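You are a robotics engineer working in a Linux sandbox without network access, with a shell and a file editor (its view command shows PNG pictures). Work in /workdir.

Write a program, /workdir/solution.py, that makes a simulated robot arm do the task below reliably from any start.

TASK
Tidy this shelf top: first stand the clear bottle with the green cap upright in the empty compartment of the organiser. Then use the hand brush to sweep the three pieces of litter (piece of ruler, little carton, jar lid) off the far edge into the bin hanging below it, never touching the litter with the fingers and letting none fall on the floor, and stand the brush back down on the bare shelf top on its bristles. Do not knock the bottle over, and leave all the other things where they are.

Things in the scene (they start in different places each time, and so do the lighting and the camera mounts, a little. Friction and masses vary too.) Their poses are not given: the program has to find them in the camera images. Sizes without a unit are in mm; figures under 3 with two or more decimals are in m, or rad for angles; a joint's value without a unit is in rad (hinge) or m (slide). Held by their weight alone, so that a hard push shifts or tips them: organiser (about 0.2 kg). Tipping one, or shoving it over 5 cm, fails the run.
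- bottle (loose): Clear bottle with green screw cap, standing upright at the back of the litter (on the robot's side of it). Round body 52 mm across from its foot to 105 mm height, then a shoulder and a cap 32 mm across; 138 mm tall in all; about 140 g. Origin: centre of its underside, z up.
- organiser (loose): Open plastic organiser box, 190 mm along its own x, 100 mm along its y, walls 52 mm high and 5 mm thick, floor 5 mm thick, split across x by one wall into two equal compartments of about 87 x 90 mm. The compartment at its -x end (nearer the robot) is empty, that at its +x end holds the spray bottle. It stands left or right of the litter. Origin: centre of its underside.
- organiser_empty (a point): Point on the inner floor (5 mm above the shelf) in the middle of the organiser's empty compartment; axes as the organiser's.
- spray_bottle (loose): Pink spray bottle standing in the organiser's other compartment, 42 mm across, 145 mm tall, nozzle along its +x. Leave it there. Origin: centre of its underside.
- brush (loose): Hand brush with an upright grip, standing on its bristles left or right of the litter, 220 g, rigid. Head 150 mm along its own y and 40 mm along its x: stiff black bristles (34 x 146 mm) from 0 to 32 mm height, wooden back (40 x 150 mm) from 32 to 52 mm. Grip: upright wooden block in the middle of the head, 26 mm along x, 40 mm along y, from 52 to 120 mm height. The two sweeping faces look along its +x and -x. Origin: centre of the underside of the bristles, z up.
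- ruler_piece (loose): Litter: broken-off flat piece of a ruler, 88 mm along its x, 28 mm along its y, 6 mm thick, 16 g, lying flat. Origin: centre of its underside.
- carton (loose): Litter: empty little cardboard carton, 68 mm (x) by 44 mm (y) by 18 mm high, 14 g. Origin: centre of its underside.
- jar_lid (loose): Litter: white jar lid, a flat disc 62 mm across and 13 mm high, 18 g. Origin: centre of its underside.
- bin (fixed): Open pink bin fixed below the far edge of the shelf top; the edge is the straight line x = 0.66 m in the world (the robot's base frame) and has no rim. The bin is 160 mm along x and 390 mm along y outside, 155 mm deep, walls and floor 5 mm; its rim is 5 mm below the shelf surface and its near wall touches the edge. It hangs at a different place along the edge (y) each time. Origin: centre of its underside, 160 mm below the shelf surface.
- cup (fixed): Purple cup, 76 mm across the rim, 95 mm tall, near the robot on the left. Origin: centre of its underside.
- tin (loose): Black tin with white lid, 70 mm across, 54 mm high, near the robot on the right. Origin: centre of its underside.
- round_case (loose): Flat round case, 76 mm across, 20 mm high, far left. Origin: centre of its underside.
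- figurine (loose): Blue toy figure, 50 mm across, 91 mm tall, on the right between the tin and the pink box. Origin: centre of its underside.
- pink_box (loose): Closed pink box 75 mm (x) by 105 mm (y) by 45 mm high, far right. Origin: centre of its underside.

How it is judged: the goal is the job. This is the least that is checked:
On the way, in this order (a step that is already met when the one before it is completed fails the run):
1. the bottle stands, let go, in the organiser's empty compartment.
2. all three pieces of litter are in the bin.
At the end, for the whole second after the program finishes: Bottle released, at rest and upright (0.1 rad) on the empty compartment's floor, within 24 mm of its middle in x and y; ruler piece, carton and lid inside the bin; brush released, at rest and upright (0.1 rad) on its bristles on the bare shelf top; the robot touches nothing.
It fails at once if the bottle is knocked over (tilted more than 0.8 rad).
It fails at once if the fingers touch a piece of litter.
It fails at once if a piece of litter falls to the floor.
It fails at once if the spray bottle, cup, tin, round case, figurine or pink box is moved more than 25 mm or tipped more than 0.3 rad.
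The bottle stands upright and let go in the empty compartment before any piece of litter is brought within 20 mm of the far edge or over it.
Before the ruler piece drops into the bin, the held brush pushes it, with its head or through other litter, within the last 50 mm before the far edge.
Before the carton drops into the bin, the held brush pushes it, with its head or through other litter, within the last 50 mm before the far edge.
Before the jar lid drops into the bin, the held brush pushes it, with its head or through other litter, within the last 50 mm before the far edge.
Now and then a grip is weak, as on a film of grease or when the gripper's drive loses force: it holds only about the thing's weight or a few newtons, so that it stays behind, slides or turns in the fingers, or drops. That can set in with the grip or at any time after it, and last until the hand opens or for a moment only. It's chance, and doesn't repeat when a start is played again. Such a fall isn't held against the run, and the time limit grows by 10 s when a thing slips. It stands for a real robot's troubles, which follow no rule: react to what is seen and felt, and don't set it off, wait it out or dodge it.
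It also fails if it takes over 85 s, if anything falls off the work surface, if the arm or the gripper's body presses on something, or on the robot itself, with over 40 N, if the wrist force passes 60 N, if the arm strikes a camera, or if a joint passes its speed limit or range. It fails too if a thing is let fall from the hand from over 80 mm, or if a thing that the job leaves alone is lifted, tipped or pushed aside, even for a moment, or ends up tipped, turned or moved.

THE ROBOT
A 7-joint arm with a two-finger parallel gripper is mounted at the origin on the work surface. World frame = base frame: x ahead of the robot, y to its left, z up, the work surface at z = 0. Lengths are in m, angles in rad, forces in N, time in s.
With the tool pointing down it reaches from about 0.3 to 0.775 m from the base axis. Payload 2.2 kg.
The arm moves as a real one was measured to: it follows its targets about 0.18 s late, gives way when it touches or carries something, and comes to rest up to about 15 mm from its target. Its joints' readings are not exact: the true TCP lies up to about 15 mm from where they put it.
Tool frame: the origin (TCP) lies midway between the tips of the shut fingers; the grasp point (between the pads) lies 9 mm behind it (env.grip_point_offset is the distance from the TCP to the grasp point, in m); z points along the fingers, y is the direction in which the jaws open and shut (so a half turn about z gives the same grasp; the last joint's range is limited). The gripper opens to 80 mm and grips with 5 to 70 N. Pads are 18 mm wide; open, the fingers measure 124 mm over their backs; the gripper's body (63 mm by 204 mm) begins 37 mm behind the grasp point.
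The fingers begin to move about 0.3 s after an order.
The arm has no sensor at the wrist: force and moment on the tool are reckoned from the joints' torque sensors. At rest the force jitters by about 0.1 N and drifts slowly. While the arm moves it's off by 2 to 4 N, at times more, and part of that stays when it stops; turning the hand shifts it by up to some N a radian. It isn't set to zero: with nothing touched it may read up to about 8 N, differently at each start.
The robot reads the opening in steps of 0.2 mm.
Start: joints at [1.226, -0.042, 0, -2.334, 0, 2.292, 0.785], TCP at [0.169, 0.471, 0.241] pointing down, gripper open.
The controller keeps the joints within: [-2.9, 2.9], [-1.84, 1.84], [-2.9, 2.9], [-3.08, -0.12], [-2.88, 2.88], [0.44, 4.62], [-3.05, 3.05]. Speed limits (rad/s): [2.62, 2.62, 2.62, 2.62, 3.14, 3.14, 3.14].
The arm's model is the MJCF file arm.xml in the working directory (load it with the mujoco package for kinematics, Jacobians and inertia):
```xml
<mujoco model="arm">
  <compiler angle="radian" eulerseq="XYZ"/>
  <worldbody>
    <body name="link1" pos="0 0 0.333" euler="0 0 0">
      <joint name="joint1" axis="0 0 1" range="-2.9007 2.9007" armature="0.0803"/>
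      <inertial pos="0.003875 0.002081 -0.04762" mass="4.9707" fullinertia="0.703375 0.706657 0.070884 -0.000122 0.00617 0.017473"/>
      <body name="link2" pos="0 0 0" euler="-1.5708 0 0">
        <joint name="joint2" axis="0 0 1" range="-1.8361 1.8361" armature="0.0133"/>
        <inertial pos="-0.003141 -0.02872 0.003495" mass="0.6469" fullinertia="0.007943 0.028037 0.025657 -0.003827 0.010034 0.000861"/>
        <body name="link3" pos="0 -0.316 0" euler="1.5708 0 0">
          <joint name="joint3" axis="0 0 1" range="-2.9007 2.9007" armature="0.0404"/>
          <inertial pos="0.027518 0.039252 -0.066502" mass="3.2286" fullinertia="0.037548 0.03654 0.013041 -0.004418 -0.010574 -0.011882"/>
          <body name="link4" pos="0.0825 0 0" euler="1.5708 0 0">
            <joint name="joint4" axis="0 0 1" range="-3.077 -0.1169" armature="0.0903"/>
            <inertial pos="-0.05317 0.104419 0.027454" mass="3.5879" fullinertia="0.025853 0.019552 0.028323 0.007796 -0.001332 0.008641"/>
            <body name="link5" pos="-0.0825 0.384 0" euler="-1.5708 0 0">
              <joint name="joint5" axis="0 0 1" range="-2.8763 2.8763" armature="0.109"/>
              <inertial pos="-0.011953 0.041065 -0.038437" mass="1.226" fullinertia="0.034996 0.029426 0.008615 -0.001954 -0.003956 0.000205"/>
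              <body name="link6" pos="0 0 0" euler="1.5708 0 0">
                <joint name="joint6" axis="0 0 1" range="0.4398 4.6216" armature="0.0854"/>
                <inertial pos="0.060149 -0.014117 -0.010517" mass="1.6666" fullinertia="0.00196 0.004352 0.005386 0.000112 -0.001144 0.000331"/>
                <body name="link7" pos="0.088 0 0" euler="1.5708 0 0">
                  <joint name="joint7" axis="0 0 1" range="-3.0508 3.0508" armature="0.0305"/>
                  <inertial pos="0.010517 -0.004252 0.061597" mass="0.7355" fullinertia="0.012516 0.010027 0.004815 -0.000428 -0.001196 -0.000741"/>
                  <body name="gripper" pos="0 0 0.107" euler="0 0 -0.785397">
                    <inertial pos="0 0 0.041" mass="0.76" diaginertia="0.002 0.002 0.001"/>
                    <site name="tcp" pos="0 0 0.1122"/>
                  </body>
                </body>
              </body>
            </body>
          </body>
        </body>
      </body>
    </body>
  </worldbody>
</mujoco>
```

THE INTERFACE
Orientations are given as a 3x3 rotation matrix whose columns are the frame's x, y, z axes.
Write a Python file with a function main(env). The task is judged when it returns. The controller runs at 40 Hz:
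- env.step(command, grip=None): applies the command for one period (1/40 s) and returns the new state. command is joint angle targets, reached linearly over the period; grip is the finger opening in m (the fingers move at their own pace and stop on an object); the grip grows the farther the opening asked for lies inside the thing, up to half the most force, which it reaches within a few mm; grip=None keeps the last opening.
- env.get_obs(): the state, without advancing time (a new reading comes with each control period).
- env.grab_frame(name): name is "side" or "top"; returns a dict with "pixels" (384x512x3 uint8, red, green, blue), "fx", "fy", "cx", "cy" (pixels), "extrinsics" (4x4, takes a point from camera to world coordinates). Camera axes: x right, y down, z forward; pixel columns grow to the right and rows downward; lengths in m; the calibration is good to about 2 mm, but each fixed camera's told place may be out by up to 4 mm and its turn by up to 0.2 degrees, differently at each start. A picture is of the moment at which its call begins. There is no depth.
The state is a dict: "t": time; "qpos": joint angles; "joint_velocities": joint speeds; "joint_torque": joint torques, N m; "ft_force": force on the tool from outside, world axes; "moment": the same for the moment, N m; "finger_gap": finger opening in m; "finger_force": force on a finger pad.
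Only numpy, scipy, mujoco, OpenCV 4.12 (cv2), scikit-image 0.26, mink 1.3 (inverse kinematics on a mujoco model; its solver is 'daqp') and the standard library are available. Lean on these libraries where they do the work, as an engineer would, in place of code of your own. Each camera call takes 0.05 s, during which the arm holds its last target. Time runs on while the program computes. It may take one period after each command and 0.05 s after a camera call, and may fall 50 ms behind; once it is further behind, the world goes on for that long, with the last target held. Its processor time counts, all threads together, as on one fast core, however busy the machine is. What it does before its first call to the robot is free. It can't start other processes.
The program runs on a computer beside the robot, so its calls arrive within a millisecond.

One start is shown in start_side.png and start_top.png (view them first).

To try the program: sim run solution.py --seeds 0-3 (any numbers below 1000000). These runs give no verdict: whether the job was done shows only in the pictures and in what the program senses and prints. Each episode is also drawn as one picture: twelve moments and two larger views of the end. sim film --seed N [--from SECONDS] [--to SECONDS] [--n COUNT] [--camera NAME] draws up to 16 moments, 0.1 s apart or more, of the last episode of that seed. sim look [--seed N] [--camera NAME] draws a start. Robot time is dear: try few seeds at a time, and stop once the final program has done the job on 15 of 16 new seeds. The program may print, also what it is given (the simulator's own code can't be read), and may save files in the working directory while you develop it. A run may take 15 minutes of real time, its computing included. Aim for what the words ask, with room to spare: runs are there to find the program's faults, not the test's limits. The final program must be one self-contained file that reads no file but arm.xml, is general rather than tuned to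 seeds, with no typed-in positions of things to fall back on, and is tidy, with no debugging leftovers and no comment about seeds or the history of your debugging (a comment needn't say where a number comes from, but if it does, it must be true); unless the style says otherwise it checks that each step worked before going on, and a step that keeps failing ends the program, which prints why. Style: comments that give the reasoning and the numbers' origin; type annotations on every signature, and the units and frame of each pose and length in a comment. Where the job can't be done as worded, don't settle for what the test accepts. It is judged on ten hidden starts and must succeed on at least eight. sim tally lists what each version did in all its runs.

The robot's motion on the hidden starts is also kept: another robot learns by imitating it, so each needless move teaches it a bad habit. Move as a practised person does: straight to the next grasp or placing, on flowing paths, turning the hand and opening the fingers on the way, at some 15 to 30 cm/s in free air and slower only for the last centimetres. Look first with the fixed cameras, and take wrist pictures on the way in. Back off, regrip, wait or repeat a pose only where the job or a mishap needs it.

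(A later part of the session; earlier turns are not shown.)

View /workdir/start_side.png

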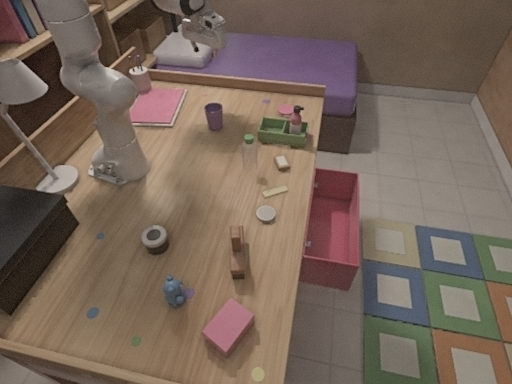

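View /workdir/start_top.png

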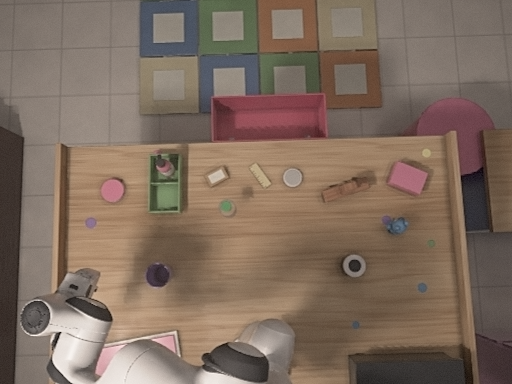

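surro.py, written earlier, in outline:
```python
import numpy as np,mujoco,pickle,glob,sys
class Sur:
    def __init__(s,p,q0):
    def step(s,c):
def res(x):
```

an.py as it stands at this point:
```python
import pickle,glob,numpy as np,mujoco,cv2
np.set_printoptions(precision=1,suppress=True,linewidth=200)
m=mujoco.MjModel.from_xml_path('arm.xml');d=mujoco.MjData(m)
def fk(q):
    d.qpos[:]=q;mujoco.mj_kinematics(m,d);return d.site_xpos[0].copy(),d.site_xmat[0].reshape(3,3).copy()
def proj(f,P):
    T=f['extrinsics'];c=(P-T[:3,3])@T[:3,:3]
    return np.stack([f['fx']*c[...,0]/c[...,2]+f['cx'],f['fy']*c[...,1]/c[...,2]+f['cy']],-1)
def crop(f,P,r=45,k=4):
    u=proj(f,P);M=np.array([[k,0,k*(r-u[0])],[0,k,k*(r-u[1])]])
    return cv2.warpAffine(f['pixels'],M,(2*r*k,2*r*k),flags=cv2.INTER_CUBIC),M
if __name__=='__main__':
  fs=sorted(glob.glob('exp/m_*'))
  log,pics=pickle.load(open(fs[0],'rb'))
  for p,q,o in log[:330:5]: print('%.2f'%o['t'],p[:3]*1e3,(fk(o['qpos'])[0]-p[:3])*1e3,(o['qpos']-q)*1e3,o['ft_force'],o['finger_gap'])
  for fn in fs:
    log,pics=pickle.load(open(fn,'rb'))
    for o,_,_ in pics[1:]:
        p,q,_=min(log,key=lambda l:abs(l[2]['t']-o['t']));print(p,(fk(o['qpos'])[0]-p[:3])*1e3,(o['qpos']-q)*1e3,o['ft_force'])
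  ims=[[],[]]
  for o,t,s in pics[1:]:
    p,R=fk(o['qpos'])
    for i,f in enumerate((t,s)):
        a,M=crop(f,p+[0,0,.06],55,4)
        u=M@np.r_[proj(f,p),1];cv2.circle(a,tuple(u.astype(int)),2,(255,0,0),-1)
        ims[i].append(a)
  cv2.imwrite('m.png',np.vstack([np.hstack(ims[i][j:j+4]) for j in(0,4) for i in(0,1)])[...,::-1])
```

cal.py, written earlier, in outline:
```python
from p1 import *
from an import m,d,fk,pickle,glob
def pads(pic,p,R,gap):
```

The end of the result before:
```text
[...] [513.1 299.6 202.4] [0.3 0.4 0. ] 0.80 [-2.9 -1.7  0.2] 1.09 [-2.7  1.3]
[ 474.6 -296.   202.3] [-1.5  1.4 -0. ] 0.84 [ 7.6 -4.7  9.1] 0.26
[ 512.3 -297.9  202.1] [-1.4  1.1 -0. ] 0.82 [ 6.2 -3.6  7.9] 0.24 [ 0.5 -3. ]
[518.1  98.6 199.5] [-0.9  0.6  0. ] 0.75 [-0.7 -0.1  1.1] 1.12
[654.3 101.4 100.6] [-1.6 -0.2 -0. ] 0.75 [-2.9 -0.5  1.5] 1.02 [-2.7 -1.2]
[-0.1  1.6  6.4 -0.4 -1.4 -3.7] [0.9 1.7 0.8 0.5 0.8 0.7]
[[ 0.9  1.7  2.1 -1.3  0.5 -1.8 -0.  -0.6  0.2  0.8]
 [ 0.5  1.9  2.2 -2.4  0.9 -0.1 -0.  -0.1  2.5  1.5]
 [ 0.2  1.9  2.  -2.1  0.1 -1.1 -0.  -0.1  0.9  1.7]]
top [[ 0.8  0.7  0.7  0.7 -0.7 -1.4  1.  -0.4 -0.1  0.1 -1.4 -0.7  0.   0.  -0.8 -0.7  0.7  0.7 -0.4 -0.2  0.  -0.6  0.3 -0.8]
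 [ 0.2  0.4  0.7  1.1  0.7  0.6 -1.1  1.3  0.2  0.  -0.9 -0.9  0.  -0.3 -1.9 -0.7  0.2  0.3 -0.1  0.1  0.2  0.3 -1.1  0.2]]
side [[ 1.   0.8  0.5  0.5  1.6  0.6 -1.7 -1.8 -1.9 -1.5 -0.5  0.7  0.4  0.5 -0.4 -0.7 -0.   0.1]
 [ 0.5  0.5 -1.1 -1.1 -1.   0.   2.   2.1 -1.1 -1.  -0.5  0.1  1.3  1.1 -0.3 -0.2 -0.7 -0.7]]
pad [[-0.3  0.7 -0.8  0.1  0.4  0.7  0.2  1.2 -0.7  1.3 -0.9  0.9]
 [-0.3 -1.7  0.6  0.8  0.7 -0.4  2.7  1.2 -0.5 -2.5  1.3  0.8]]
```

```bash
cd /workdir; cat > p2.py <<'E'


# ----------------------------------------------------------------------------- the arm

PERIOD = 0.025      # s
FREE_SPEED = 0.27   # m/s in free air
TURN_SPEED = 1.2    # rad/s of the hand's yaw
TOUCH_SPEED = 0.02  # m/s while feeling for a surface

# Servo model fitted to logged free motion: joint and Cartesian springs and dampers, with dry
# friction, behind a lag. Inverting it cuts the path error from 10-20 mm to a few.
JOINT_SPRING = np.array([35.0, 86.0, 48.0, 30.0, 130.0, 81.0, 13.5])  # N m/rad
JOINT_DAMPER = np.array([5.1, 14.8, 13.5, 6.3, 3.1, 9.0, 2.2])        # N m s/rad
JOINT_FRICTION = np.array([0.77, 2.2, 0.72, 2.0, 0.77, 1.2, 0.41])    # N m
ROTOR_INERTIA = np.array([0.0, 0.40, 0.0, 0.16, 0.0, 0.11, 0.0])      # kg m^2 beyond the model's
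TOOL_SPRING = np.repeat([443.0, 8.6], 3)                              # N/m, N m/rad
TOOL_DAMPER = np.repeat([32.5, 0.94], 3)                              # N s/m, N m s/rad
SERVO_LAG = 0.075                                                     # s
# Feedback on what the model misses; in the fitted model twice this gain is still stable.
GAIN, INTEGRAL_GAIN, INTEGRAL_LIMIT = 0.8, 2.0, 0.03  # -, 1/s, rad


@dataclass
class Glide:
    """One smooth displacement of the hand. Glides that overlap in time add up to a curve."""
    change: Array  # x, y, z (m), yaw (rad)
    start: float   # s
    cruise: float  # s it would take at its top speed
    ramp: float    # s to reach that speed, and again to stop

    @property
    def end(self) -> float:
        """Time (s) at which it is over."""
        return self.start + self.cruise + self.ramp

    def done(self, t: float) -> Array:
        """The part of the change made by time t (s)."""
        def run_up(elapsed: float) -> float:  # integral of a smoothstep from speed 0 to 1
            x = max(elapsed, 0.0) / self.ramp
            return self.ramp * (x ** 3 - x ** 4 / 2 if x < 1 else x - 0.5)
        return self.change * (run_up(t - self.start) - run_up(t - self.start - self.cruise)) / self.cruise


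class Arm:
    """Moves the downward-pointing hand along overlapping glides.

    A hand pose is (x, y, z, yaw): the TCP in m, as the joint readings put it in the base frame,
    and the turn in rad of the jaws' line of travel from world x.
    """

    def __init__(self, env: Any) -> None:
        self.env = env
        self.model = mujoco.MjModel.from_xml_path("arm.xml")
        self.model.dof_armature += ROTOR_INERTIA
        self.data = mujoco.MjData(self.model)
        self.ik = mink.Configuration(self.model)
        self.tool = mink.FrameTask("tcp", "site", position_cost=1.0, orientation_cost=0.5)
        self.elbow = mink.PostureTask(self.model, cost=[0, 0, 1, 0, 0, 0, 0])  # joint 3 stays at 0
        self.elbow.set_target(np.zeros(7))
        self.limits = [mink.ConfigurationLimit(self.model)]
        self.state = env.get_obs()
        self.ik.update(self.state["qpos"])
        self.base = self.pose()  # the wanted pose, less the glides under way
        self.glides: list[Glide] = []
        self.wanted = deque([(self.t, self.ik.q.copy())], maxlen=8)  # recent times and joint angles
        self.integral = np.zeros(7)
        self.grip: float | None = None  # finger opening ordered, m

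    @property
    def t(self) -> float:
        """Time (s) of the latest reading."""
        return self.state["t"]

    def kinematics(self, joints: Array) -> mujoco.MjData:
        """The model's bodies and Jacobians at the given joint angles (rad)."""
        self.data.qpos[:] = joints
        mujoco.mj_kinematics(self.model, self.data)
        mujoco.mj_comPos(self.model, self.data)
        return self.data

    def pose(self) -> Array:
        """The hand pose now."""
        tcp = self.kinematics(self.state["qpos"]).site("tcp")
        return np.append(tcp.xpos, np.arctan2(tcp.xmat[4], tcp.xmat[1]))

    def path(self, t: float) -> Array:
        """The hand pose wanted at time t (s)."""
        return self.base + sum(glide.done(t) for glide in self.glides)

    def goal(self) -> Array:
        """The hand pose at which the glides under way will end."""
        return self.base + sum(glide.change for glide in self.glides)

    def finish(self) -> float:
        """Time (s) at which the glides under way will end."""
        return max([self.t] + [glide.end for glide in self.glides])

    def glide(self, change: Array, start: float, speed: float = FREE_SPEED, ramp: float = 0.5) -> Glide:
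        """Add a glide by `change` (m, rad) at a top speed in m/s, from time `start` (s) on."""
        cruise = max(np.linalg.norm(change[:3]) / speed, abs(change[3]) / TURN_SPEED, 0.6 * ramp)
        self.glides.append(Glide(change, max(start, self.t), cruise, ramp))
        return self.glides[-1]

    def across(self, place: Array, yaw: float, start: float, speed: float = FREE_SPEED,
               ramp: float = 0.5) -> Glide:
        """Add a level glide to the hand place (x, y) in m and yaw in rad."""
        goal = self.goal()
        return self.glide(np.array([*place[:2], goal[2], yaw]) - goal, start, speed, ramp)

    def to_height(self, z: float, start: float, speed: float = 0.18, ramp: float = 0.4) -> Glide:
        """Add a vertical glide to the hand height z in m."""
        return self.glide(np.array([0, 0, z - self.goal()[2], 0]), start, speed, ramp)

    def halt(self) -> None:
        """Drop the glides under way; meant for low speeds."""
        self.base, self.glides = self.path(self.t), []

    def brake(self) -> None:
        """Replace the glides under way by a quick, smooth stop."""
        now, ramp = self.t, 0.25
        velocity = (self.path(now + PERIOD) - self.path(now)) / PERIOD
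        here = self.path(now)
        self.glides = [Glide(velocity * ramp, now - ramp, ramp, ramp)]  # its second half slows down
        self.base = here - self.glides[0].done(now)

    def step(self) -> None:
        """Send the command for one period."""
        self.state = self.env.get_obs()
        now = self.t
        self.base = self.base + sum(g.change for g in self.glides if g.end < now)
        self.glides = [g for g in self.glides if g.end >= now]
        before, pose, after = (self.path(now + k * PERIOD) for k in range(3))
        c, s = np.cos(pose[3]), np.sin(pose[3])
        axes = mink.SO3.from_matrix(np.array([[-s, c, 0], [c, s, 0], [0, 0, -1.0]]))
        self.tool.set_target(mink.SE3.from_rotation_and_translation(axes, pose[:3]))
        for _ in range(2):
            self.ik.integrate_inplace(
                mink.solve_ik(self.ik, [self.tool, self.elbow], 1.0, "daqp", 1e-6, limits=self.limits), 1.0)
        joints = self.ik.q.copy()
        self.wanted.append((now + PERIOD, joints))
        times, past = zip(*self.wanted)
        due = np.array([np.interp(now - SERVO_LAG, times, angles) for angles in np.transpose(past)])
        error = due - self.state["qpos"]
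        self.integral = np.clip(self.integral + INTEGRAL_GAIN * PERIOD * error, -INTEGRAL_LIMIT, INTEGRAL_LIMIT)
        lead = self.lead(joints, (after - before) / (2 * PERIOD), (after - 2 * pose + before) / PERIOD ** 2)
        self.state = self.env.step(joints + lead + GAIN * error + self.integral, self.grip)

    def lead(self, joints: Array, velocity: Array, acceleration: Array) -> Array:
        """How far (rad) the command must lead the joints for a hand pose's given rates of change."""
        data = self.kinematics(joints)
        jacobian, inertial = np.zeros((6, 7)), np.zeros(7)
        mujoco.mj_jacSite(self.model, data, jacobian[:3], jacobian[3:], 0)
        to_joints = np.linalg.pinv(jacobian * (np.arange(7) != 2))[:, [0, 1, 2, 5]]
        speeds = to_joints @ velocity
        mujoco.mj_makeM(self.model, data)
        mujoco.mj_mulM(self.model, data, inertial, to_joints @ acceleration)
        torque = (inertial + JOINT_DAMPER * speeds + jacobian.T @ (TOOL_DAMPER * (jacobian @ speeds))
                  + 0.85 * JOINT_FRICTION * np.tanh(speeds / 0.02))  # a little short, not to overshoot
        return np.linalg.solve(np.diag(JOINT_SPRING) + jacobian.T @ (TOOL_SPRING[:, None] * jacobian), torque)

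    def run(self, until: float, each: Callable[[], bool | None] = lambda: False) -> bool:
        """Follow the path until the time `until` (s); True if `each`, called every period, ends it."""
        while self.t < until:
            self.step()
            if each():
                return True
        return False
E
cat p1.py p2.py > probe3.py; cat >> probe3.py <<'E'

import pickle
def main(env):
    log=[];pics=[]
    arm=Arm(env);st=arm.step
    def step():
        st();log.append((arm.path(arm.t-SERVO_LAG),arm.pose(),arm.state,arm.cmd if hasattr(arm,'cmd') else None))
    class E:
        get_obs=env.get_obs
        def step(s,c,g): arm.cmd=c;return env.step(c,g)
    arm.env=E();arm.env.get_obs=env.get_obs
    arm.step=step
    def snap(n):
        for c in('top','side'):
            o=env.get_obs();pics.append((n,c,o,env.grab_frame(c)));arm.step()
    def go(w=.15): arm.run(arm.finish()+w)
    def touch(z):
        g=arm.to_height(z,0,TOUCH_SPEED,.2);arm.run(arm.t+.25);f=arm.state['ft_force'][2]
        hit=arm.run(g.end,lambda:arm.state['ft_force'][2]-f>4);arm.halt();print('touch',hit,arm.pose());pics.append(('touch','',arm.state,None))
    snap('start');top=Picture(pics[0][3],np.zeros(3));o=find_organiser(top);cap=find_cap(top,[prism(placed(rectangle((.2,.11)),o),0,.055)])
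    cap=cap+[.004+EDGE_X+.08-find_bin(top)[0],0]
    arm.grip=0.;arm.across(cap,0,0);arm.to_height(.165,arm.t+.8,.08);go();snap('hover')
    touch(.12);arm.to_height(.16,0);arm.grip=.075;go(.5)
    arm.to_height(.122,0);go();snap('pregrasp');arm.grip=0.;go(1.);print(arm.state['finger_gap'],arm.state['finger_force']);arm.to_height(.14,0);go(0);snap('held');touch(.11);arm.grip=.075;go(.7)
    arm.across(cap,-np.pi/2,0);arm.to_height(.122,0);go();arm.grip=0.;go(1.);print(arm.state['finger_gap'],arm.state['finger_force']);arm.to_height(.14,0);go(0);touch(.11);snap('set');arm.grip=.075;go(.7)
    arm.to_height(.19,0);arm.across(np.array([.45,.27]),0,arm.t+.5);go();snap('away')
    pickle.dump((log,pics),open('exp/c_%d.pkl'%pics[0][3]['pixels'].sum(),'wb'))
E
cat > fake.py <<'E'
import numpy as np,pickle,time
from surro import Sur
class Env:
    grip_point_offset=.0088
    def __init__(s,seed):
        s.D=pickle.load(open(f'data/s{seed}.pkl','rb'));s.s=Sur(np.load('sur.npy'),s.D['obs']['qpos']);s.t=0;s.gap=.08
    def get_obs(s): return dict(t=s.t,qpos=s.s.d.qpos.copy(),ft_force=np.zeros(3),finger_gap=s.gap,finger_force=35.,moment=np.zeros(3))
    def step(s,c,g=None): s.s.step(c);s.t+=.025;return s.get_obs()
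    def grab_frame(s,n): s.s.step(s.s.c);s.s.step(s.s.c);s.t+=.05;return s.D[n]
E
python -c "
import fake,probe3,time;t=time.time();e=fake.Env(0);probe3.main(e);print(e.t,time.time()-t)" && python - <<'E'
import pickle,glob,numpy as np,os
f=glob.glob('/workdir/exp/c_*')[0];log,_=pickle.load(open(f,'rb'));os.remove(f)
E=np.array([l[1]-l[0] for l in log])*1e3;print(abs(E).max(0),E.std(0))
E
```

```text
touch False [ 0.4513552   0.01244541  0.12079328 -0.00177013]
0.08 35.0
touch False [ 4.50428060e-01  1.24226642e-02  1.10714587e-01 -1.35284932e-04]
0.08 35.0
touch False [ 0.45026549  0.01242097  0.11088693 -1.57039889]
20.549999999999912 0.6065816879272461
[2.49084048 2.70963569 2.96920903 9.12326314] [0.79069545 0.34318993 0.91878488 2.74817915]
```

```bash
cd /workdir; sim run probe3.py --seeds 3-6; cat > cal2.py <<'E'
from probe3 import *
from an import m,d,fk,glob,crop
from cal import pads
np.set_printoptions(precision=1,suppress=True,linewidth=220)
ims=[]
for fn in sorted(glob.glob('exp/c_*')):
    log,pics=pickle.load(open(fn,'rb'));print(fn)
    E=np.array([l[1]-l[0] for l in log])*1e3;print('track',abs(E[:100]).max(0),abs(E[100:]).max(0),E.std(0))
    t,s=[Picture(f[3],np.zeros(3)) for f in pics[:2]]
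    sh=np.array([EDGE_X+.08-find_bin(t)[0],0,0]);t=Picture(pics[0][3],sh);o=find_organiser(t);hid=[prism(placed(rectangle((.2,.11)),o),0,.055)]
    a,b=[[p for p in find_litter(c,(.48,.65,-.2,.2),[]) if p.kind is LID][0].pose[:2] for c in(t,s)];sh2=np.r_[a-b,0];print(sh*1e3,sh2*1e3,'cap0',find_cap(t,hid)*1e3)
    row=[]
    for n,c,o,f in pics[2:]:
        p,R=fk(o['qpos']);P=d.body('link6').xpos.copy();L=d.body('link6').xmat.reshape(3,3).copy()
        if f is None: print(n,p*1e3);continue
        pic=Picture(f,sh if c=='top' else sh2);mk=DISC if c=='top' else PLATE
        e=P+L@mk.centre;ff,sc=find_marker(pic,mk,e,L);print(n,c,p*1e3,(ff-e)*1e3,'%.2f'%sc,find_cap(pic,hid)*1e3 if n=='away' and c=='top' else '')
        if c=='side' and n!='away':row.append(crop(f,p-[0,0,.01],26,8)[0])
    ims.append(np.hstack(row))
cv2.imwrite('m.png',np.vstack(ims)[...,::-1])
for l in log[100:330:2]:print('%.2f'%l[2]['t'],l[1]*1e3,(l[1]-l[0])*1e3,l[2]['ft_force'],'%.1f %.1f'%(l[2]['finger_gap']*1e3,l[2]['finger_force']))
E
python cal2.py
```

View /workdir/m.png

```text
seed 3: ran (19.35 s)
  peaks (forces smoothed over 0.04 s; joint_speed as a share of its limit): {'wrist_N': 5.05, 'joint_speed': 0.38}
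  printed:
    touch True [ 0.43430037  0.03686275  0.14417217 -0.00384833]
    0.031400000000000004 34.38934779223928
    touch True [ 0.43302908  0.03641792  0.12113281 -0.00130548]
    0.031400000000000004 34.952560177862324
    touch True [ 0.43447649  0.03642134  0.12114969 -1.57040992]
seed 4: ran (18.97 s)
  peaks (forces smoothed over 0.04 s; joint_speed as a share of its limit): {'wrist_N': 3.85, 'joint_speed': 0.38}
  printed:
    touch True [ 0.45497003  0.11071208  0.14436991 -0.00393689]
    0.031400000000000004 34.56351876448025
    touch True [ 4.53214904e-01  1.10141672e-01  1.21330621e-01 -3.66859076e-04]
    0.031400000000000004 34.991713673207414
    touch True [ 0.45526389  0.11039225  0.12480336 -1.57025881]
seed 5: ran (18.77 s)
  peaks (forces smoothed over 0.04 s; joint_speed as a share of its limit): {'wrist_N': 3.8, 'joint_speed': 0.38}
  printed:
    touch True [ 0.43820997 -0.0009427   0.14409304 -0.00372315]
    0.031400000000000004 34.27376444856236
    touch True [ 0.43631827 -0.00127081  0.12124796 -0.00130677]
    0.031400000000000004 34.593830415392404
    touch True [ 0.4369786  -0.0016288   0.13521734 -1.56983604]
seed 6: ran (19.7 s)
  peaks (forces smoothed over 0.04 s; joint_speed as a share of its limit): {'wrist_N': 4.62, 'joint_speed': 0.38}
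  printed:
    touch True [ 0.4269132  -0.07833056  0.14400746 -0.00371945]
    0.031400000000000004 34.5673151032679
    touch True [ 0.42493517 -0.07835346  0.12114386 -0.00162291]
    0.031400000000000004 34.87664184004018
    touch True [ 0.42688028 -0.07896763  0.12138512 -1.57051839]
seed 3 drawn, picture: /workdir/pics/film_33_3.png
seed 4 drawn, picture: /workdir/pics/film_33_4.png
seed 5 drawn, picture: /workdir/pics/film_33_5.png
seed 6 drawn, picture: /workdir/pics/film_33_6.png
4 run
exp/c_57985751.pkl
track [0.9 1.5 1.3 6.6] [ 2.4  4.7  2.2 13.1] [0.9 0.9 0.8 4.6]
[0. 0. 0.] [-3.1 -1.7  0. ] cap0 [421.4 -78.5]
hover top [425.7 -78.1 164.6] [-2.6 -2.  -0. ] 0.68 
hover side [425.7 -78.1 164.6] [ 0.8 -0.1  3.8] 0.45 
touch [426.9 -78.3 144. ]
pregrasp top [424.2 -77.8 121. ] [-3.  -2.1  0. ] 0.67 
pregrasp side [424.3 -77.8 121. ] [ 0.3 -0.1  5.3] 0.42 
held top [424.5 -78.2 139.9] [-3. -2. -0.] 0.68 
held side [424.6 -78.2 140. ] [ 0.4 -0.1  4.4] 0.41 
touch [424.9 -78.4 121.1]
touch [426.9 -79.  121.4]
set top [426.9 -79.  121.4] [-2.8 -2.1  0. ] 0.68 
set side [427.7 -79.  121.5] [-0.3  0.   4.6] 0.43 
away top [449.9 270.5 189.7] [-2.6 -1.6 -0. ] 0.85 [422.  -77.6]
away side [449.9 270.5 189.7] [-5.3 -3.2 -0.5] 0.88 
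exp/c_59044011.pkl
track [1.  1.8 1.2 6.7] [ 2.9  4.3  2.8 13.1] [0.8 0.8 0.9 4.8]
[1. 0. 0.] [0.8 0.3 0. ] cap0 [432.7  -1.3]
hover top [437.1  -0.9 164.9] [-0.4 -0.4 -0. ] 0.93 
hover side [437.1  -0.9 164.9] [ 0.3 -0.   3.9] 0.88 
touch [438.2  -0.9 144.1]
pregrasp top [435.4  -0.9 121.1] [-0.7 -0.5  0. ] 0.91 
pregrasp side [435.4  -0.9 121.1] [-0.3  0.   4.5] 0.81 
held top [435.8  -1.1 139.9] [-0.7 -0.4 -0. ] 0.92 
held side [435.9  -1.1 140. ] [-0.   0.   4.2] 0.85 
touch [436.3  -1.3 121.2]
touch [437.   -1.6 135.2]
set top [437.   -1.6 135.2] [-0.9 -0.4  0. ] 0.89 
set side [437.3  -1.6 133.6] [-0.1  0.   4.1] 0.82 
away top [449.9 270.3 190.1] [ 0.7 -1.   0. ] 0.78 [431.6  -2.4]
away side [449.9 270.3 190.1] [-3.5 -2.1  1.5] 1.01 
exp/c_63564867.pkl
track [1.1 1.6 1.1 9.9] [ 2.6  3.4  2.1 13.3] [1.  0.7 0.8 4.8]
[3. 0. 0.] [0.8 1.5 0. ] cap0 [449.6 110.1]
hover top [453.3 110.3 164.6] [-0.3 -2.3  0. ] 0.95 
hover side [453.3 110.3 164.6] [-3.1 -0.8  1.3] 0.72 
touch [455.  110.7 144.4]
pregrasp top [452.2 110.  121.2] [-0.9 -2.3  0. ] 0.94 
pregrasp side [452.2 110.  121.2] [-3.7 -0.9  2.4] 0.66 
held top [452.7 110.2 140. ] [-0.6 -2.4 -0. ] 0.93 
held side [452.8 110.2 140. ] [-3.3 -0.8  1.9] 0.66 
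touch [453.2 110.1 121.3]
touch [455.3 110.4 124.8]
set top [455.3 110.4 124.8] [-0.9 -2.   0. ] 0.93 
set side [455.8 110.6 124.9] [-3.8 -0.9  2.3] 0.67 
away top [449.7 269.9 189.9] [ 0.8 -2.5 -0. ] 0.94 [448.8 113.3]
away side [449.7 269.9 189.9] [-4.7 -2.8  0.5] 0.75 
exp/c_65205008.pkl
track [ 1.   1.7  1.2 10.1] [ 2.1  4.   2.5 13.1] [0.7 0.8 0.9 4.7]
[-1.  0.  0.] [-2.1 -0.2  0. ] cap0 [429.4  36.4]
hover top [433.9  36.8 164.7] [-0.8 -2.6 -0. ] 0.78 
hover side [433.9  36.8 164.7] [-0.7 -0.1 -0.3] 1.04 
touch [434.3  36.9 144.2]
pregrasp top [432.5  36.7 121.1] [-1.1 -3.1  0. ] 0.76 
pregrasp side [432.5  36.7 121. ] [-1.  -0.1  0.6] 0.96 
held top [432.8  36.5 140.1] [-1.1 -2.9 -0. ] 0.77 
held side [432.9  36.5 140.1] [-1.1 -0.1  0.4] 0.99 
touch [433.   36.4 121.1]
touch [434.5  36.4 121.1]
set top [434.5  36.4 121.1] [-1.5 -2.7  0. ] 0.76 
set side [435.1  36.6 121.1] [-1.1 -0.1  0.5] 1.03 
away top [449.8 270.2 189.9] [-0.4 -2.2 -0. ] 0.65 [430.1  37.3]
away side [449.8 270.2 189.9] [-3.9 -2.3 -4.3] 0.92 
2.62 [433.9  36.8 164.7 -10.1] [  0.5   0.4  -0.3 -10.1] [ 0.   1.3 -0.2] 0.4 0.0
2.67 [433.9  36.8 164.7 -10.1] [  0.5   0.4  -0.3 -10.1] [-0.4  0.7 -1. ] 0.4 0.0
2.77 [433.9  36.8 164.7 -10.1] [  0.5   0.4  -0.3 -10.1] [-0.2  0.9 -0.9] 0.4 0.0
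2.88 [433.9  36.8 164.7 -10.1] [  0.5   0.4  -0.3 -10.1] [ 0.1  0.3 -0.5] 0.4 0.0
2.92 [433.9  36.8 164.7 -10.1] [  0.5   0.4  -0.3 -10.1] [ 0.   0.2 -0.9] 0.4 0.0
2.98 [433.9  36.8 164.7 -10.1] [  0.5   0.4  -0.3 -10.1] [ 0.1  0.4 -0.9] 0.4 0.0
3.02 [433.9  36.8 164.5 -10.1] [  0.4   0.4  -0.1 -10.1] [ 0.3  0.4 -0.8] 0.4 0.0
3.08 [433.7  36.8 164.  -10.1] [  0.2   0.4   0.1 -10.1] [ 0.5  0.5 -0.3] 0.4 0.0
3.12 [433.4  36.8 163.3 -10.1] [ -0.1   0.4   0.3 -10.1] [ 0.9 -0.3  0. ] 0.4 0.0
3.17 [433.   36.7 162.3 -10.1] [ -0.4   0.3   0.3 -10.1] [ 1.4 -0.3  0.4] 0.4 0.0
3.23 [432.8  36.7 161.4 -10.1] [ -0.7   0.3   0.4 -10.1] [ 1.4 -1.1  0.7] 0.4 0.0
3.27 [432.8  36.7 160.4 -10.1] [ -0.7   0.3   0.4 -10.1] [ 0.6 -0.7  0.7] 0.4 0.0
3.33 [433.   36.8 159.4 -10.1] [ -0.4   0.3   0.4 -10.1] [ 0.  -1.3  0.8] 0.4 0.0
3.38 [433.3  36.8 158.3  -9.9] [-0.1  0.4  0.3 -9.9] [ 0.2 -1.   0.5] 0.4 0.0
3.42 [433.6  36.8 157.3  -9.5] [ 0.2  0.4  0.3 -9.5] [-0.3 -1.2  0.7] 0.4 0.0
3.48 [433.8  36.8 156.2  -8.8] [ 0.4  0.4  0.2 -8.8] [ 0.4 -1.   1.2] 0.4 0.0
3.52 [433.9  36.8 155.1  -8.2] [ 0.5  0.4  0.1 -8.2] [ 0.6 -1.3  1.2] 0.4 0.0
3.58 [434.   36.8 154.   -7.6] [ 0.5  0.4  0.  -7.6] [ 0.  -0.5  1.4] 0.4 0.0
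3.62 [434.1  36.8 153.   -7.1] [ 0.6  0.4  0.  -7.1] [-0.2 -0.9  0.5] 0.4 0.0
3.67 [434.2  36.9 152.1  -6.6] [ 0.8  0.4  0.1 -6.6] [-1.1 -1.1  0.2] 0.4 0.0
3.73 [434.3  36.9 151.2  -6.2] [ 0.9  0.4  0.2 -6.2] [-0.9 -0.4  0.5] 0.4 0.0
3.77 [434.5  36.9 150.3  -5.8] [ 1.1  0.5  0.3 -5.8] [-0.7 -0.3  0.7] 0.4 0.0
3.83 [434.6  36.9 149.4  -5.4] [ 1.2  0.5  0.4 -5.4] [-0.6  0.1  0.9] 0.4 0.0
3.88 [434.6  36.9 148.4  -5.1] [ 1.2  0.5  0.4 -5.1] [-0.8  0.2  0.5] 0.4 0.0
3.92 [434.6  36.9 147.4  -4.8] [ 1.2  0.5  0.4 -4.8] [-0.3  0.7  0.8] 0.4 0.0
3.98 [434.5  36.9 146.3  -4.4] [ 1.1  0.5  0.3 -4.4] [-0.1  1.4  0.8] 0.4 0.0
4.03 [434.4  36.9 145.2  -4.1] [ 1.   0.5  0.2 -4.1] [0.3 1.4 0.7] 0.4 0.0
4.08 [434.3  36.9 144.2  -3.8] [ 0.9  0.4  0.2 -3.8] [-1.4  1.   4.6] 0.4 2.2
4.12 [435.   36.9 144.2  -3.6] [ 1.6  0.5  1.7 -3.6] [-0.5  0.4  2.9] 0.4 0.5
4.17 [435.2  36.9 144.2  -3.4] [ 1.7  0.5  1.7 -3.4] [-0.6  0.6  2.7] 0.4 0.5
4.22 [435.2  36.9 144.3  -3.1] [ 1.8  0.5  1.6 -3.1] [-0.9  0.6  2.5] 0.4 0.5
4.28 [435.3  36.9 144.5  -2.8] [ 1.8  0.5  1.2 -2.8] [-0.6  0.6  1. ] 0.4 0.0
4.33 [435.3  36.9 145.   -2.5] [ 1.9  0.5  0.6 -2.5] [-1.2  0.6  0.3] 0.4 0.0
4.38 [435.2  36.9 146.   -2.3] [ 1.8  0.5 -0.2 -2.3] [-1.2 -0.1  0.6] 0.4 0.0
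4.42 [434.9  36.9 147.7  -2.1] [ 1.4  0.5 -1.  -2.1] [-1.5  0.2 -0. ] 2.6 0.0
4.47 [434.4  36.9 150.   -2. ] [ 1.   0.5 -1.5 -2. ] [-1.3  0.1  0.4] 6.6 0.0
4.53 [433.9  36.8 152.6  -1.8] [ 0.5  0.4 -1.8 -1.8] [-0.9 -0.4  0.7] 11.2 0.0
4.58 [433.5  36.8 155.1  -1.7] [ 0.1  0.4 -1.6 -1.7] [-1.1 -0.1 -0.2] 16.2 0.0
4.62 [433.3  36.8 157.3  -1.7] [-0.1  0.4 -1.1 -1.7] [-0.3  1.2  0.4] 21.2 0.0
4.67 [433.3  36.8 159.1  -1.6] [-0.2  0.4 -0.3 -1.6] [-1.   1.1 -0.3] 26.2 0.0
4.72 [433.4  36.8 160.1  -1.5] [-0.1  0.4  0.2 -1.5] [-1.1  1.   0.2] 31.2 0.0
4.78 [433.5  36.8 160.3  -1.4] [ 0.   0.4  0.3 -1.4] [-0.9  1.2 -0.8] 36.2 0.0
4.83 [433.4  36.8 160.3  -1.3] [ 0.   0.4  0.3 -1.3] [-0.9  1.6  0.3] 41.2 0.0
4.88 [433.4  36.8 160.3  -1.2] [ 0.   0.4  0.3 -1.2] [-1.   1.6 -0.2] 46.2 0.0
4.92 [433.4  36.8 160.3  -1.1] [ 0.   0.4  0.3 -1.1] [-1.1  1.4 -0.6] 51.2 0.0
4.97 [433.4  36.8 160.3  -1. ] [ 0.   0.4  0.3 -1. ] [-1.4  1.5 -0.6] 56.2 0.0
5.03 [433.4  36.8 160.3  -0.9] [-0.   0.4  0.3 -0.9] [-1.   1.4 -0.3] 61.2 0.0
5.08 [433.4  36.8 160.3  -0.8] [ 0.   0.4  0.3 -0.8] [-0.6  1.3 -0.4] 66.2 0.0
5.12 [433.4  36.8 160.3  -0.8] [ 0.   0.4  0.3 -0.8] [-0.8  1.4 -0.5] 71.0 0.0
5.17 [433.4  36.8 160.3  -0.7] [ 0.   0.4  0.3 -0.7] [-0.8  1.4 -0.8] 73.6 0.0
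5.22 [433.4  36.8 160.3  -0.6] [-0.   0.4  0.3 -0.6] [-0.7  1.6 -0.7] 74.6 0.0
5.28 [433.4  36.8 160.3  -0.6] [ 0.   0.4  0.3 -0.6] [-0.7  1.8 -0.6] 74.8 0.0
5.33 [433.4  36.8 160.3  -0.5] [-0.   0.4  0.3 -0.5] [-0.7  1.7 -0.2] 75.0 0.0
5.38 [433.2  36.8 159.7  -0.5] [-0.2  0.3  0.1 -0.5] [-0.4  1.4  0.3] 75.0 0.0
5.42 [432.6  36.7 158.1  -0.5] [-0.9  0.3 -0.3 -0.5] [0.1 1.1 1.3] 75.0 0.0
5.47 [431.8  36.7 155.2  -0.5] [-1.6  0.2 -0.7 -0.5] [1.  0.9 2.4] 75.0 0.0
5.53 [431.4  36.6 151.   -0.5] [-2.   0.2 -0.9 -0.5] [1.8 1.1 1.4] 75.0 0.0
5.58 [431.4  36.6 145.8  -0.5] [-2.   0.2 -0.7 -0.5] [1.7 1.3 2.3] 75.0 0.0
5.62 [431.8  36.6 140.   -0.5] [-1.6  0.2 -0.4 -0.5] [1.8 0.3 0.8] 75.0 0.0
5.67 [432.4  36.7 134.4  -0.5] [-1.1  0.3  0.1 -0.5] [1.8 0.2 1.9] 75.0 0.0
5.72 [432.9  36.7 129.6  -0.5] [-0.5  0.3  0.4 -0.5] [2.8 0.3 2.1] 75.0 0.0
5.78 [433.1  36.8 125.8  -0.5] [-0.3  0.3  0.2 -0.5] [ 2.7 -0.   1.7] 75.0 0.0
5.83 [433.   36.8 123.1  -0.5] [-0.4  0.3 -0.2 -0.5] [3.2 0.2 1.6] 75.0 0.0
5.88 [432.7  36.7 121.5  -0.5] [-0.7  0.3 -0.7 -0.5] [ 2.4 -0.   0.5] 75.0 0.0
5.92 [432.5  36.7 121.   -0.5] [-0.9  0.3 -1.  -0.5] [1.8 0.2 0.3] 75.0 0.0
5.97 [432.5  36.7 121.   -0.5] [-0.9  0.3 -1.  -0.5] [1.9 0.1 0.5] 75.0 0.0
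6.03 [432.5  36.7 121.1  -0.5] [-0.9  0.3 -0.9 -0.5] [2.4 0.5 1.2] 75.0 0.0
6.17 [432.5  36.7 121.   -0.5] [-0.9  0.3 -1.  -0.5] [2.  0.9 0.8] 75.0 0.0
6.22 [432.5  36.7 121.1  -0.5] [-0.9  0.3 -0.9 -0.5] [2.1 0.7 1.1] 75.0 0.0
6.28 [432.5  36.7 121.   -0.5] [-0.9  0.3 -1.  -0.5] [2.1 0.7 1.4] 75.0 0.0
6.33 [432.5  36.7 121.   -0.5] [-0.9  0.3 -1.  -0.5] [2.1 0.8 1.2] 75.0 0.0
6.38 [432.5  36.7 121.   -0.5] [-0.9  0.3 -1.  -0.5] [2.  0.9 1. ] 75.0 0.0
6.42 [432.5  36.7 121.   -0.5] [-0.9  0.3 -1.  -0.5] [2.1 0.7 1.4] 75.0 0.0
6.47 [432.5  36.7 121.1  -0.5] [-0.9  0.3 -0.9 -0.5] [2.1 0.8 1.4] 75.0 0.0
6.53 [432.5  36.7 121.   -0.5] [-0.9  0.3 -1.  -0.5] [2.  1.  1.4] 72.8 0.0
6.58 [432.5  36.7 121.   -0.5] [-0.9  0.3 -1.  -0.5] [2.  1.  1.5] 68.8 0.0
6.62 [432.5  36.7 121.   -0.5] [-0.9  0.3 -1.  -0.5] [2.  1.1 1.6] 64.2 0.0
6.67 [432.5  36.7 121.   -0.5] [-0.9  0.3 -1.  -0.5] [2.1 1.1 1.8] 59.2 0.0
6.72 [432.5  36.7 121.   -0.5] [-0.9  0.3 -1.  -0.5] [2.1 1.1 1.7] 54.4 0.0
6.78 [432.5  36.7 121.   -0.5] [-0.9  0.3 -1.  -0.5] [2.  1.1 1.7] 49.4 0.0
6.83 [432.5  36.7 121.   -0.5] [-0.9  0.3 -1.  -0.5] [1.9 1.1 1.6] 44.4 0.0
6.88 [432.5  36.7 121.   -0.5] [-0.9  0.3 -1.  -0.5] [1.9 1.1 1.7] 39.4 0.0
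6.92 [432.6  36.7 121.1  -0.6] [-0.8  0.3 -0.9 -0.6] [2.3 1.2 2.7] 34.4 0.8
6.97 [432.8  36.7 121.3  -0.6] [-0.6  0.3 -0.7 -0.6] [ 1.4  0.8 -0.1] 31.4 34.4
7.03 [432.8  36.7 121.3  -0.6] [-0.6  0.3 -0.7 -0.6] [1.6 0.7 0.3] 31.4 34.4
7.08 [432.8  36.7 121.3  -0.6] [-0.6  0.3 -0.7 -0.6] [1.1 0.5 0.5] 31.4 34.4
7.12 [432.8  36.7 121.3  -0.7] [-0.6  0.3 -0.7 -0.7] [ 1.2  0.3 -0. ] 31.4 34.4
7.17 [432.8  36.7 121.3  -0.7] [-0.6  0.2 -0.7 -0.7] [ 1.1  0.3 -0. ] 31.4 34.4
7.22 [432.8  36.7 121.3  -0.7] [-0.6  0.2 -0.7 -0.7] [1.7 0.5 0.2] 31.4 34.4
7.28 [432.8  36.6 121.3  -0.8] [-0.6  0.2 -0.7 -0.8] [1.4 0.3 0.1] 31.4 34.4
7.33 [432.9  36.6 121.5  -0.8] [-0.5  0.2 -0.7 -0.8] [ 1.2  0.3 -0.4] 31.4 34.4
7.38 [433.3  36.7 122.2  -0.8] [-0.2  0.2 -0.6 -0.8] [ 0.8  0.  -0.8] 31.4 34.4
7.42 [433.8  36.7 123.6  -0.8] [ 0.4  0.3 -0.3 -0.8] [ 0.4  0.4 -2.1] 31.4 34.4
7.47 [434.1  36.7 125.6  -0.8] [ 0.7  0.3 -0.2 -0.8] [ 0.6 -0.3 -3. ] 31.4 34.4
7.53 [434.1  36.7 128.2  -0.9] [ 0.6  0.3 -0.2 -0.9] [ 1.  -0.1 -2.8] 31.4 34.4
7.58 [433.7  36.7 131.   -0.9] [ 0.3  0.2 -0.3 -0.9] [ 1.9 -1.2 -2.5] 31.4 34.4
7.62 [433.3  36.6 133.7  -0.9] [-0.2  0.2 -0.5 -0.9] [ 1.5 -0.3 -2.3] 31.4 34.4
7.67 [432.9  36.6 136.1  -0.9] [-0.6  0.1 -0.5 -0.9] [ 2.1  0.4 -0.9] 31.4 34.4
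7.72 [432.7  36.5 138.1  -0.9] [-0.7  0.1 -0.3 -0.9] [ 1.7 -0.1 -1.3] 31.4 34.4
7.78 [432.7  36.5 139.4  -1. ] [-0.8  0.1  0.  -1. ] [ 1.2  0.5 -2.4] 31.4 34.4
7.83 [432.8  36.5 140.1  -1. ] [-0.6  0.1  0.2 -1. ] [ 1.5  0.4 -1.9] 31.4 34.4
7.97 [432.9  36.5 140.1  -1.1] [-0.6  0.1  0.1 -1.1] [ 2.   0.6 -2. ] 31.4 34.4
8.03 [432.9  36.5 140.1  -1.2] [-0.6  0.   0.1 -1.2] [ 1.4  0.6 -2. ] 31.4 34.4
8.07 [432.9  36.5 140.1  -1.2] [-0.6  0.   0.1 -1.2] [ 1.1  0.4 -2.4] 31.4 34.4
8.12 [432.8  36.5 140.1  -1.2] [-0.6  0.   0.2 -1.2] [ 1.1  0.4 -1.9] 31.4 34.4
8.18 [432.6  36.4 139.7  -1.2] [-0.8  0.   0.3 -1.2] [ 1.6  0.  -2. ] 31.4 34.4
8.22 [432.3  36.4 138.9  -1.2] [-1.1 -0.   0.4 -1.2] [ 1.6  0.2 -2. ] 31.4 34.4
8.28 [431.9  36.4 137.9  -1.2] [-1.5 -0.1  0.4 -1.2] [ 1.6  0.5 -1.3] 31.4 34.4
8.32 [431.8  36.3 136.9  -1.3] [-1.6 -0.1  0.4 -1.3] [ 1.4 -0.2 -0.9] 31.4 34.4
8.38 [431.9  36.3 135.8  -1.3] [-1.5 -0.1  0.3 -1.3] [ 1.8 -0.1 -0.8] 31.4 34.4
8.43 [432.1  36.4 134.7  -1.3] [-1.3 -0.1  0.2 -1.3] [ 1.3 -0.7 -0.5] 31.4 34.4
8.47 [432.3  36.4 133.6  -1.3] [-1.1 -0.   0.1 -1.3] [ 0.5 -0.1 -0.6] 31.4 34.4
8.53 [432.5  36.4 132.5  -1.3] [-1.  -0.  -0.  -1.3] [ 0.5  0.3 -1.2] 31.4 34.4
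8.57 [432.5  36.4 131.3  -1.3] [-0.9 -0.  -0.2 -1.3] [ 1.3  0.6 -1.5] 31.4 34.4
8.62 [432.5  36.4 130.3  -1.3] [-0.9 -0.  -0.2 -1.3] [ 1.   0.9 -1.4] 31.4 34.4
```

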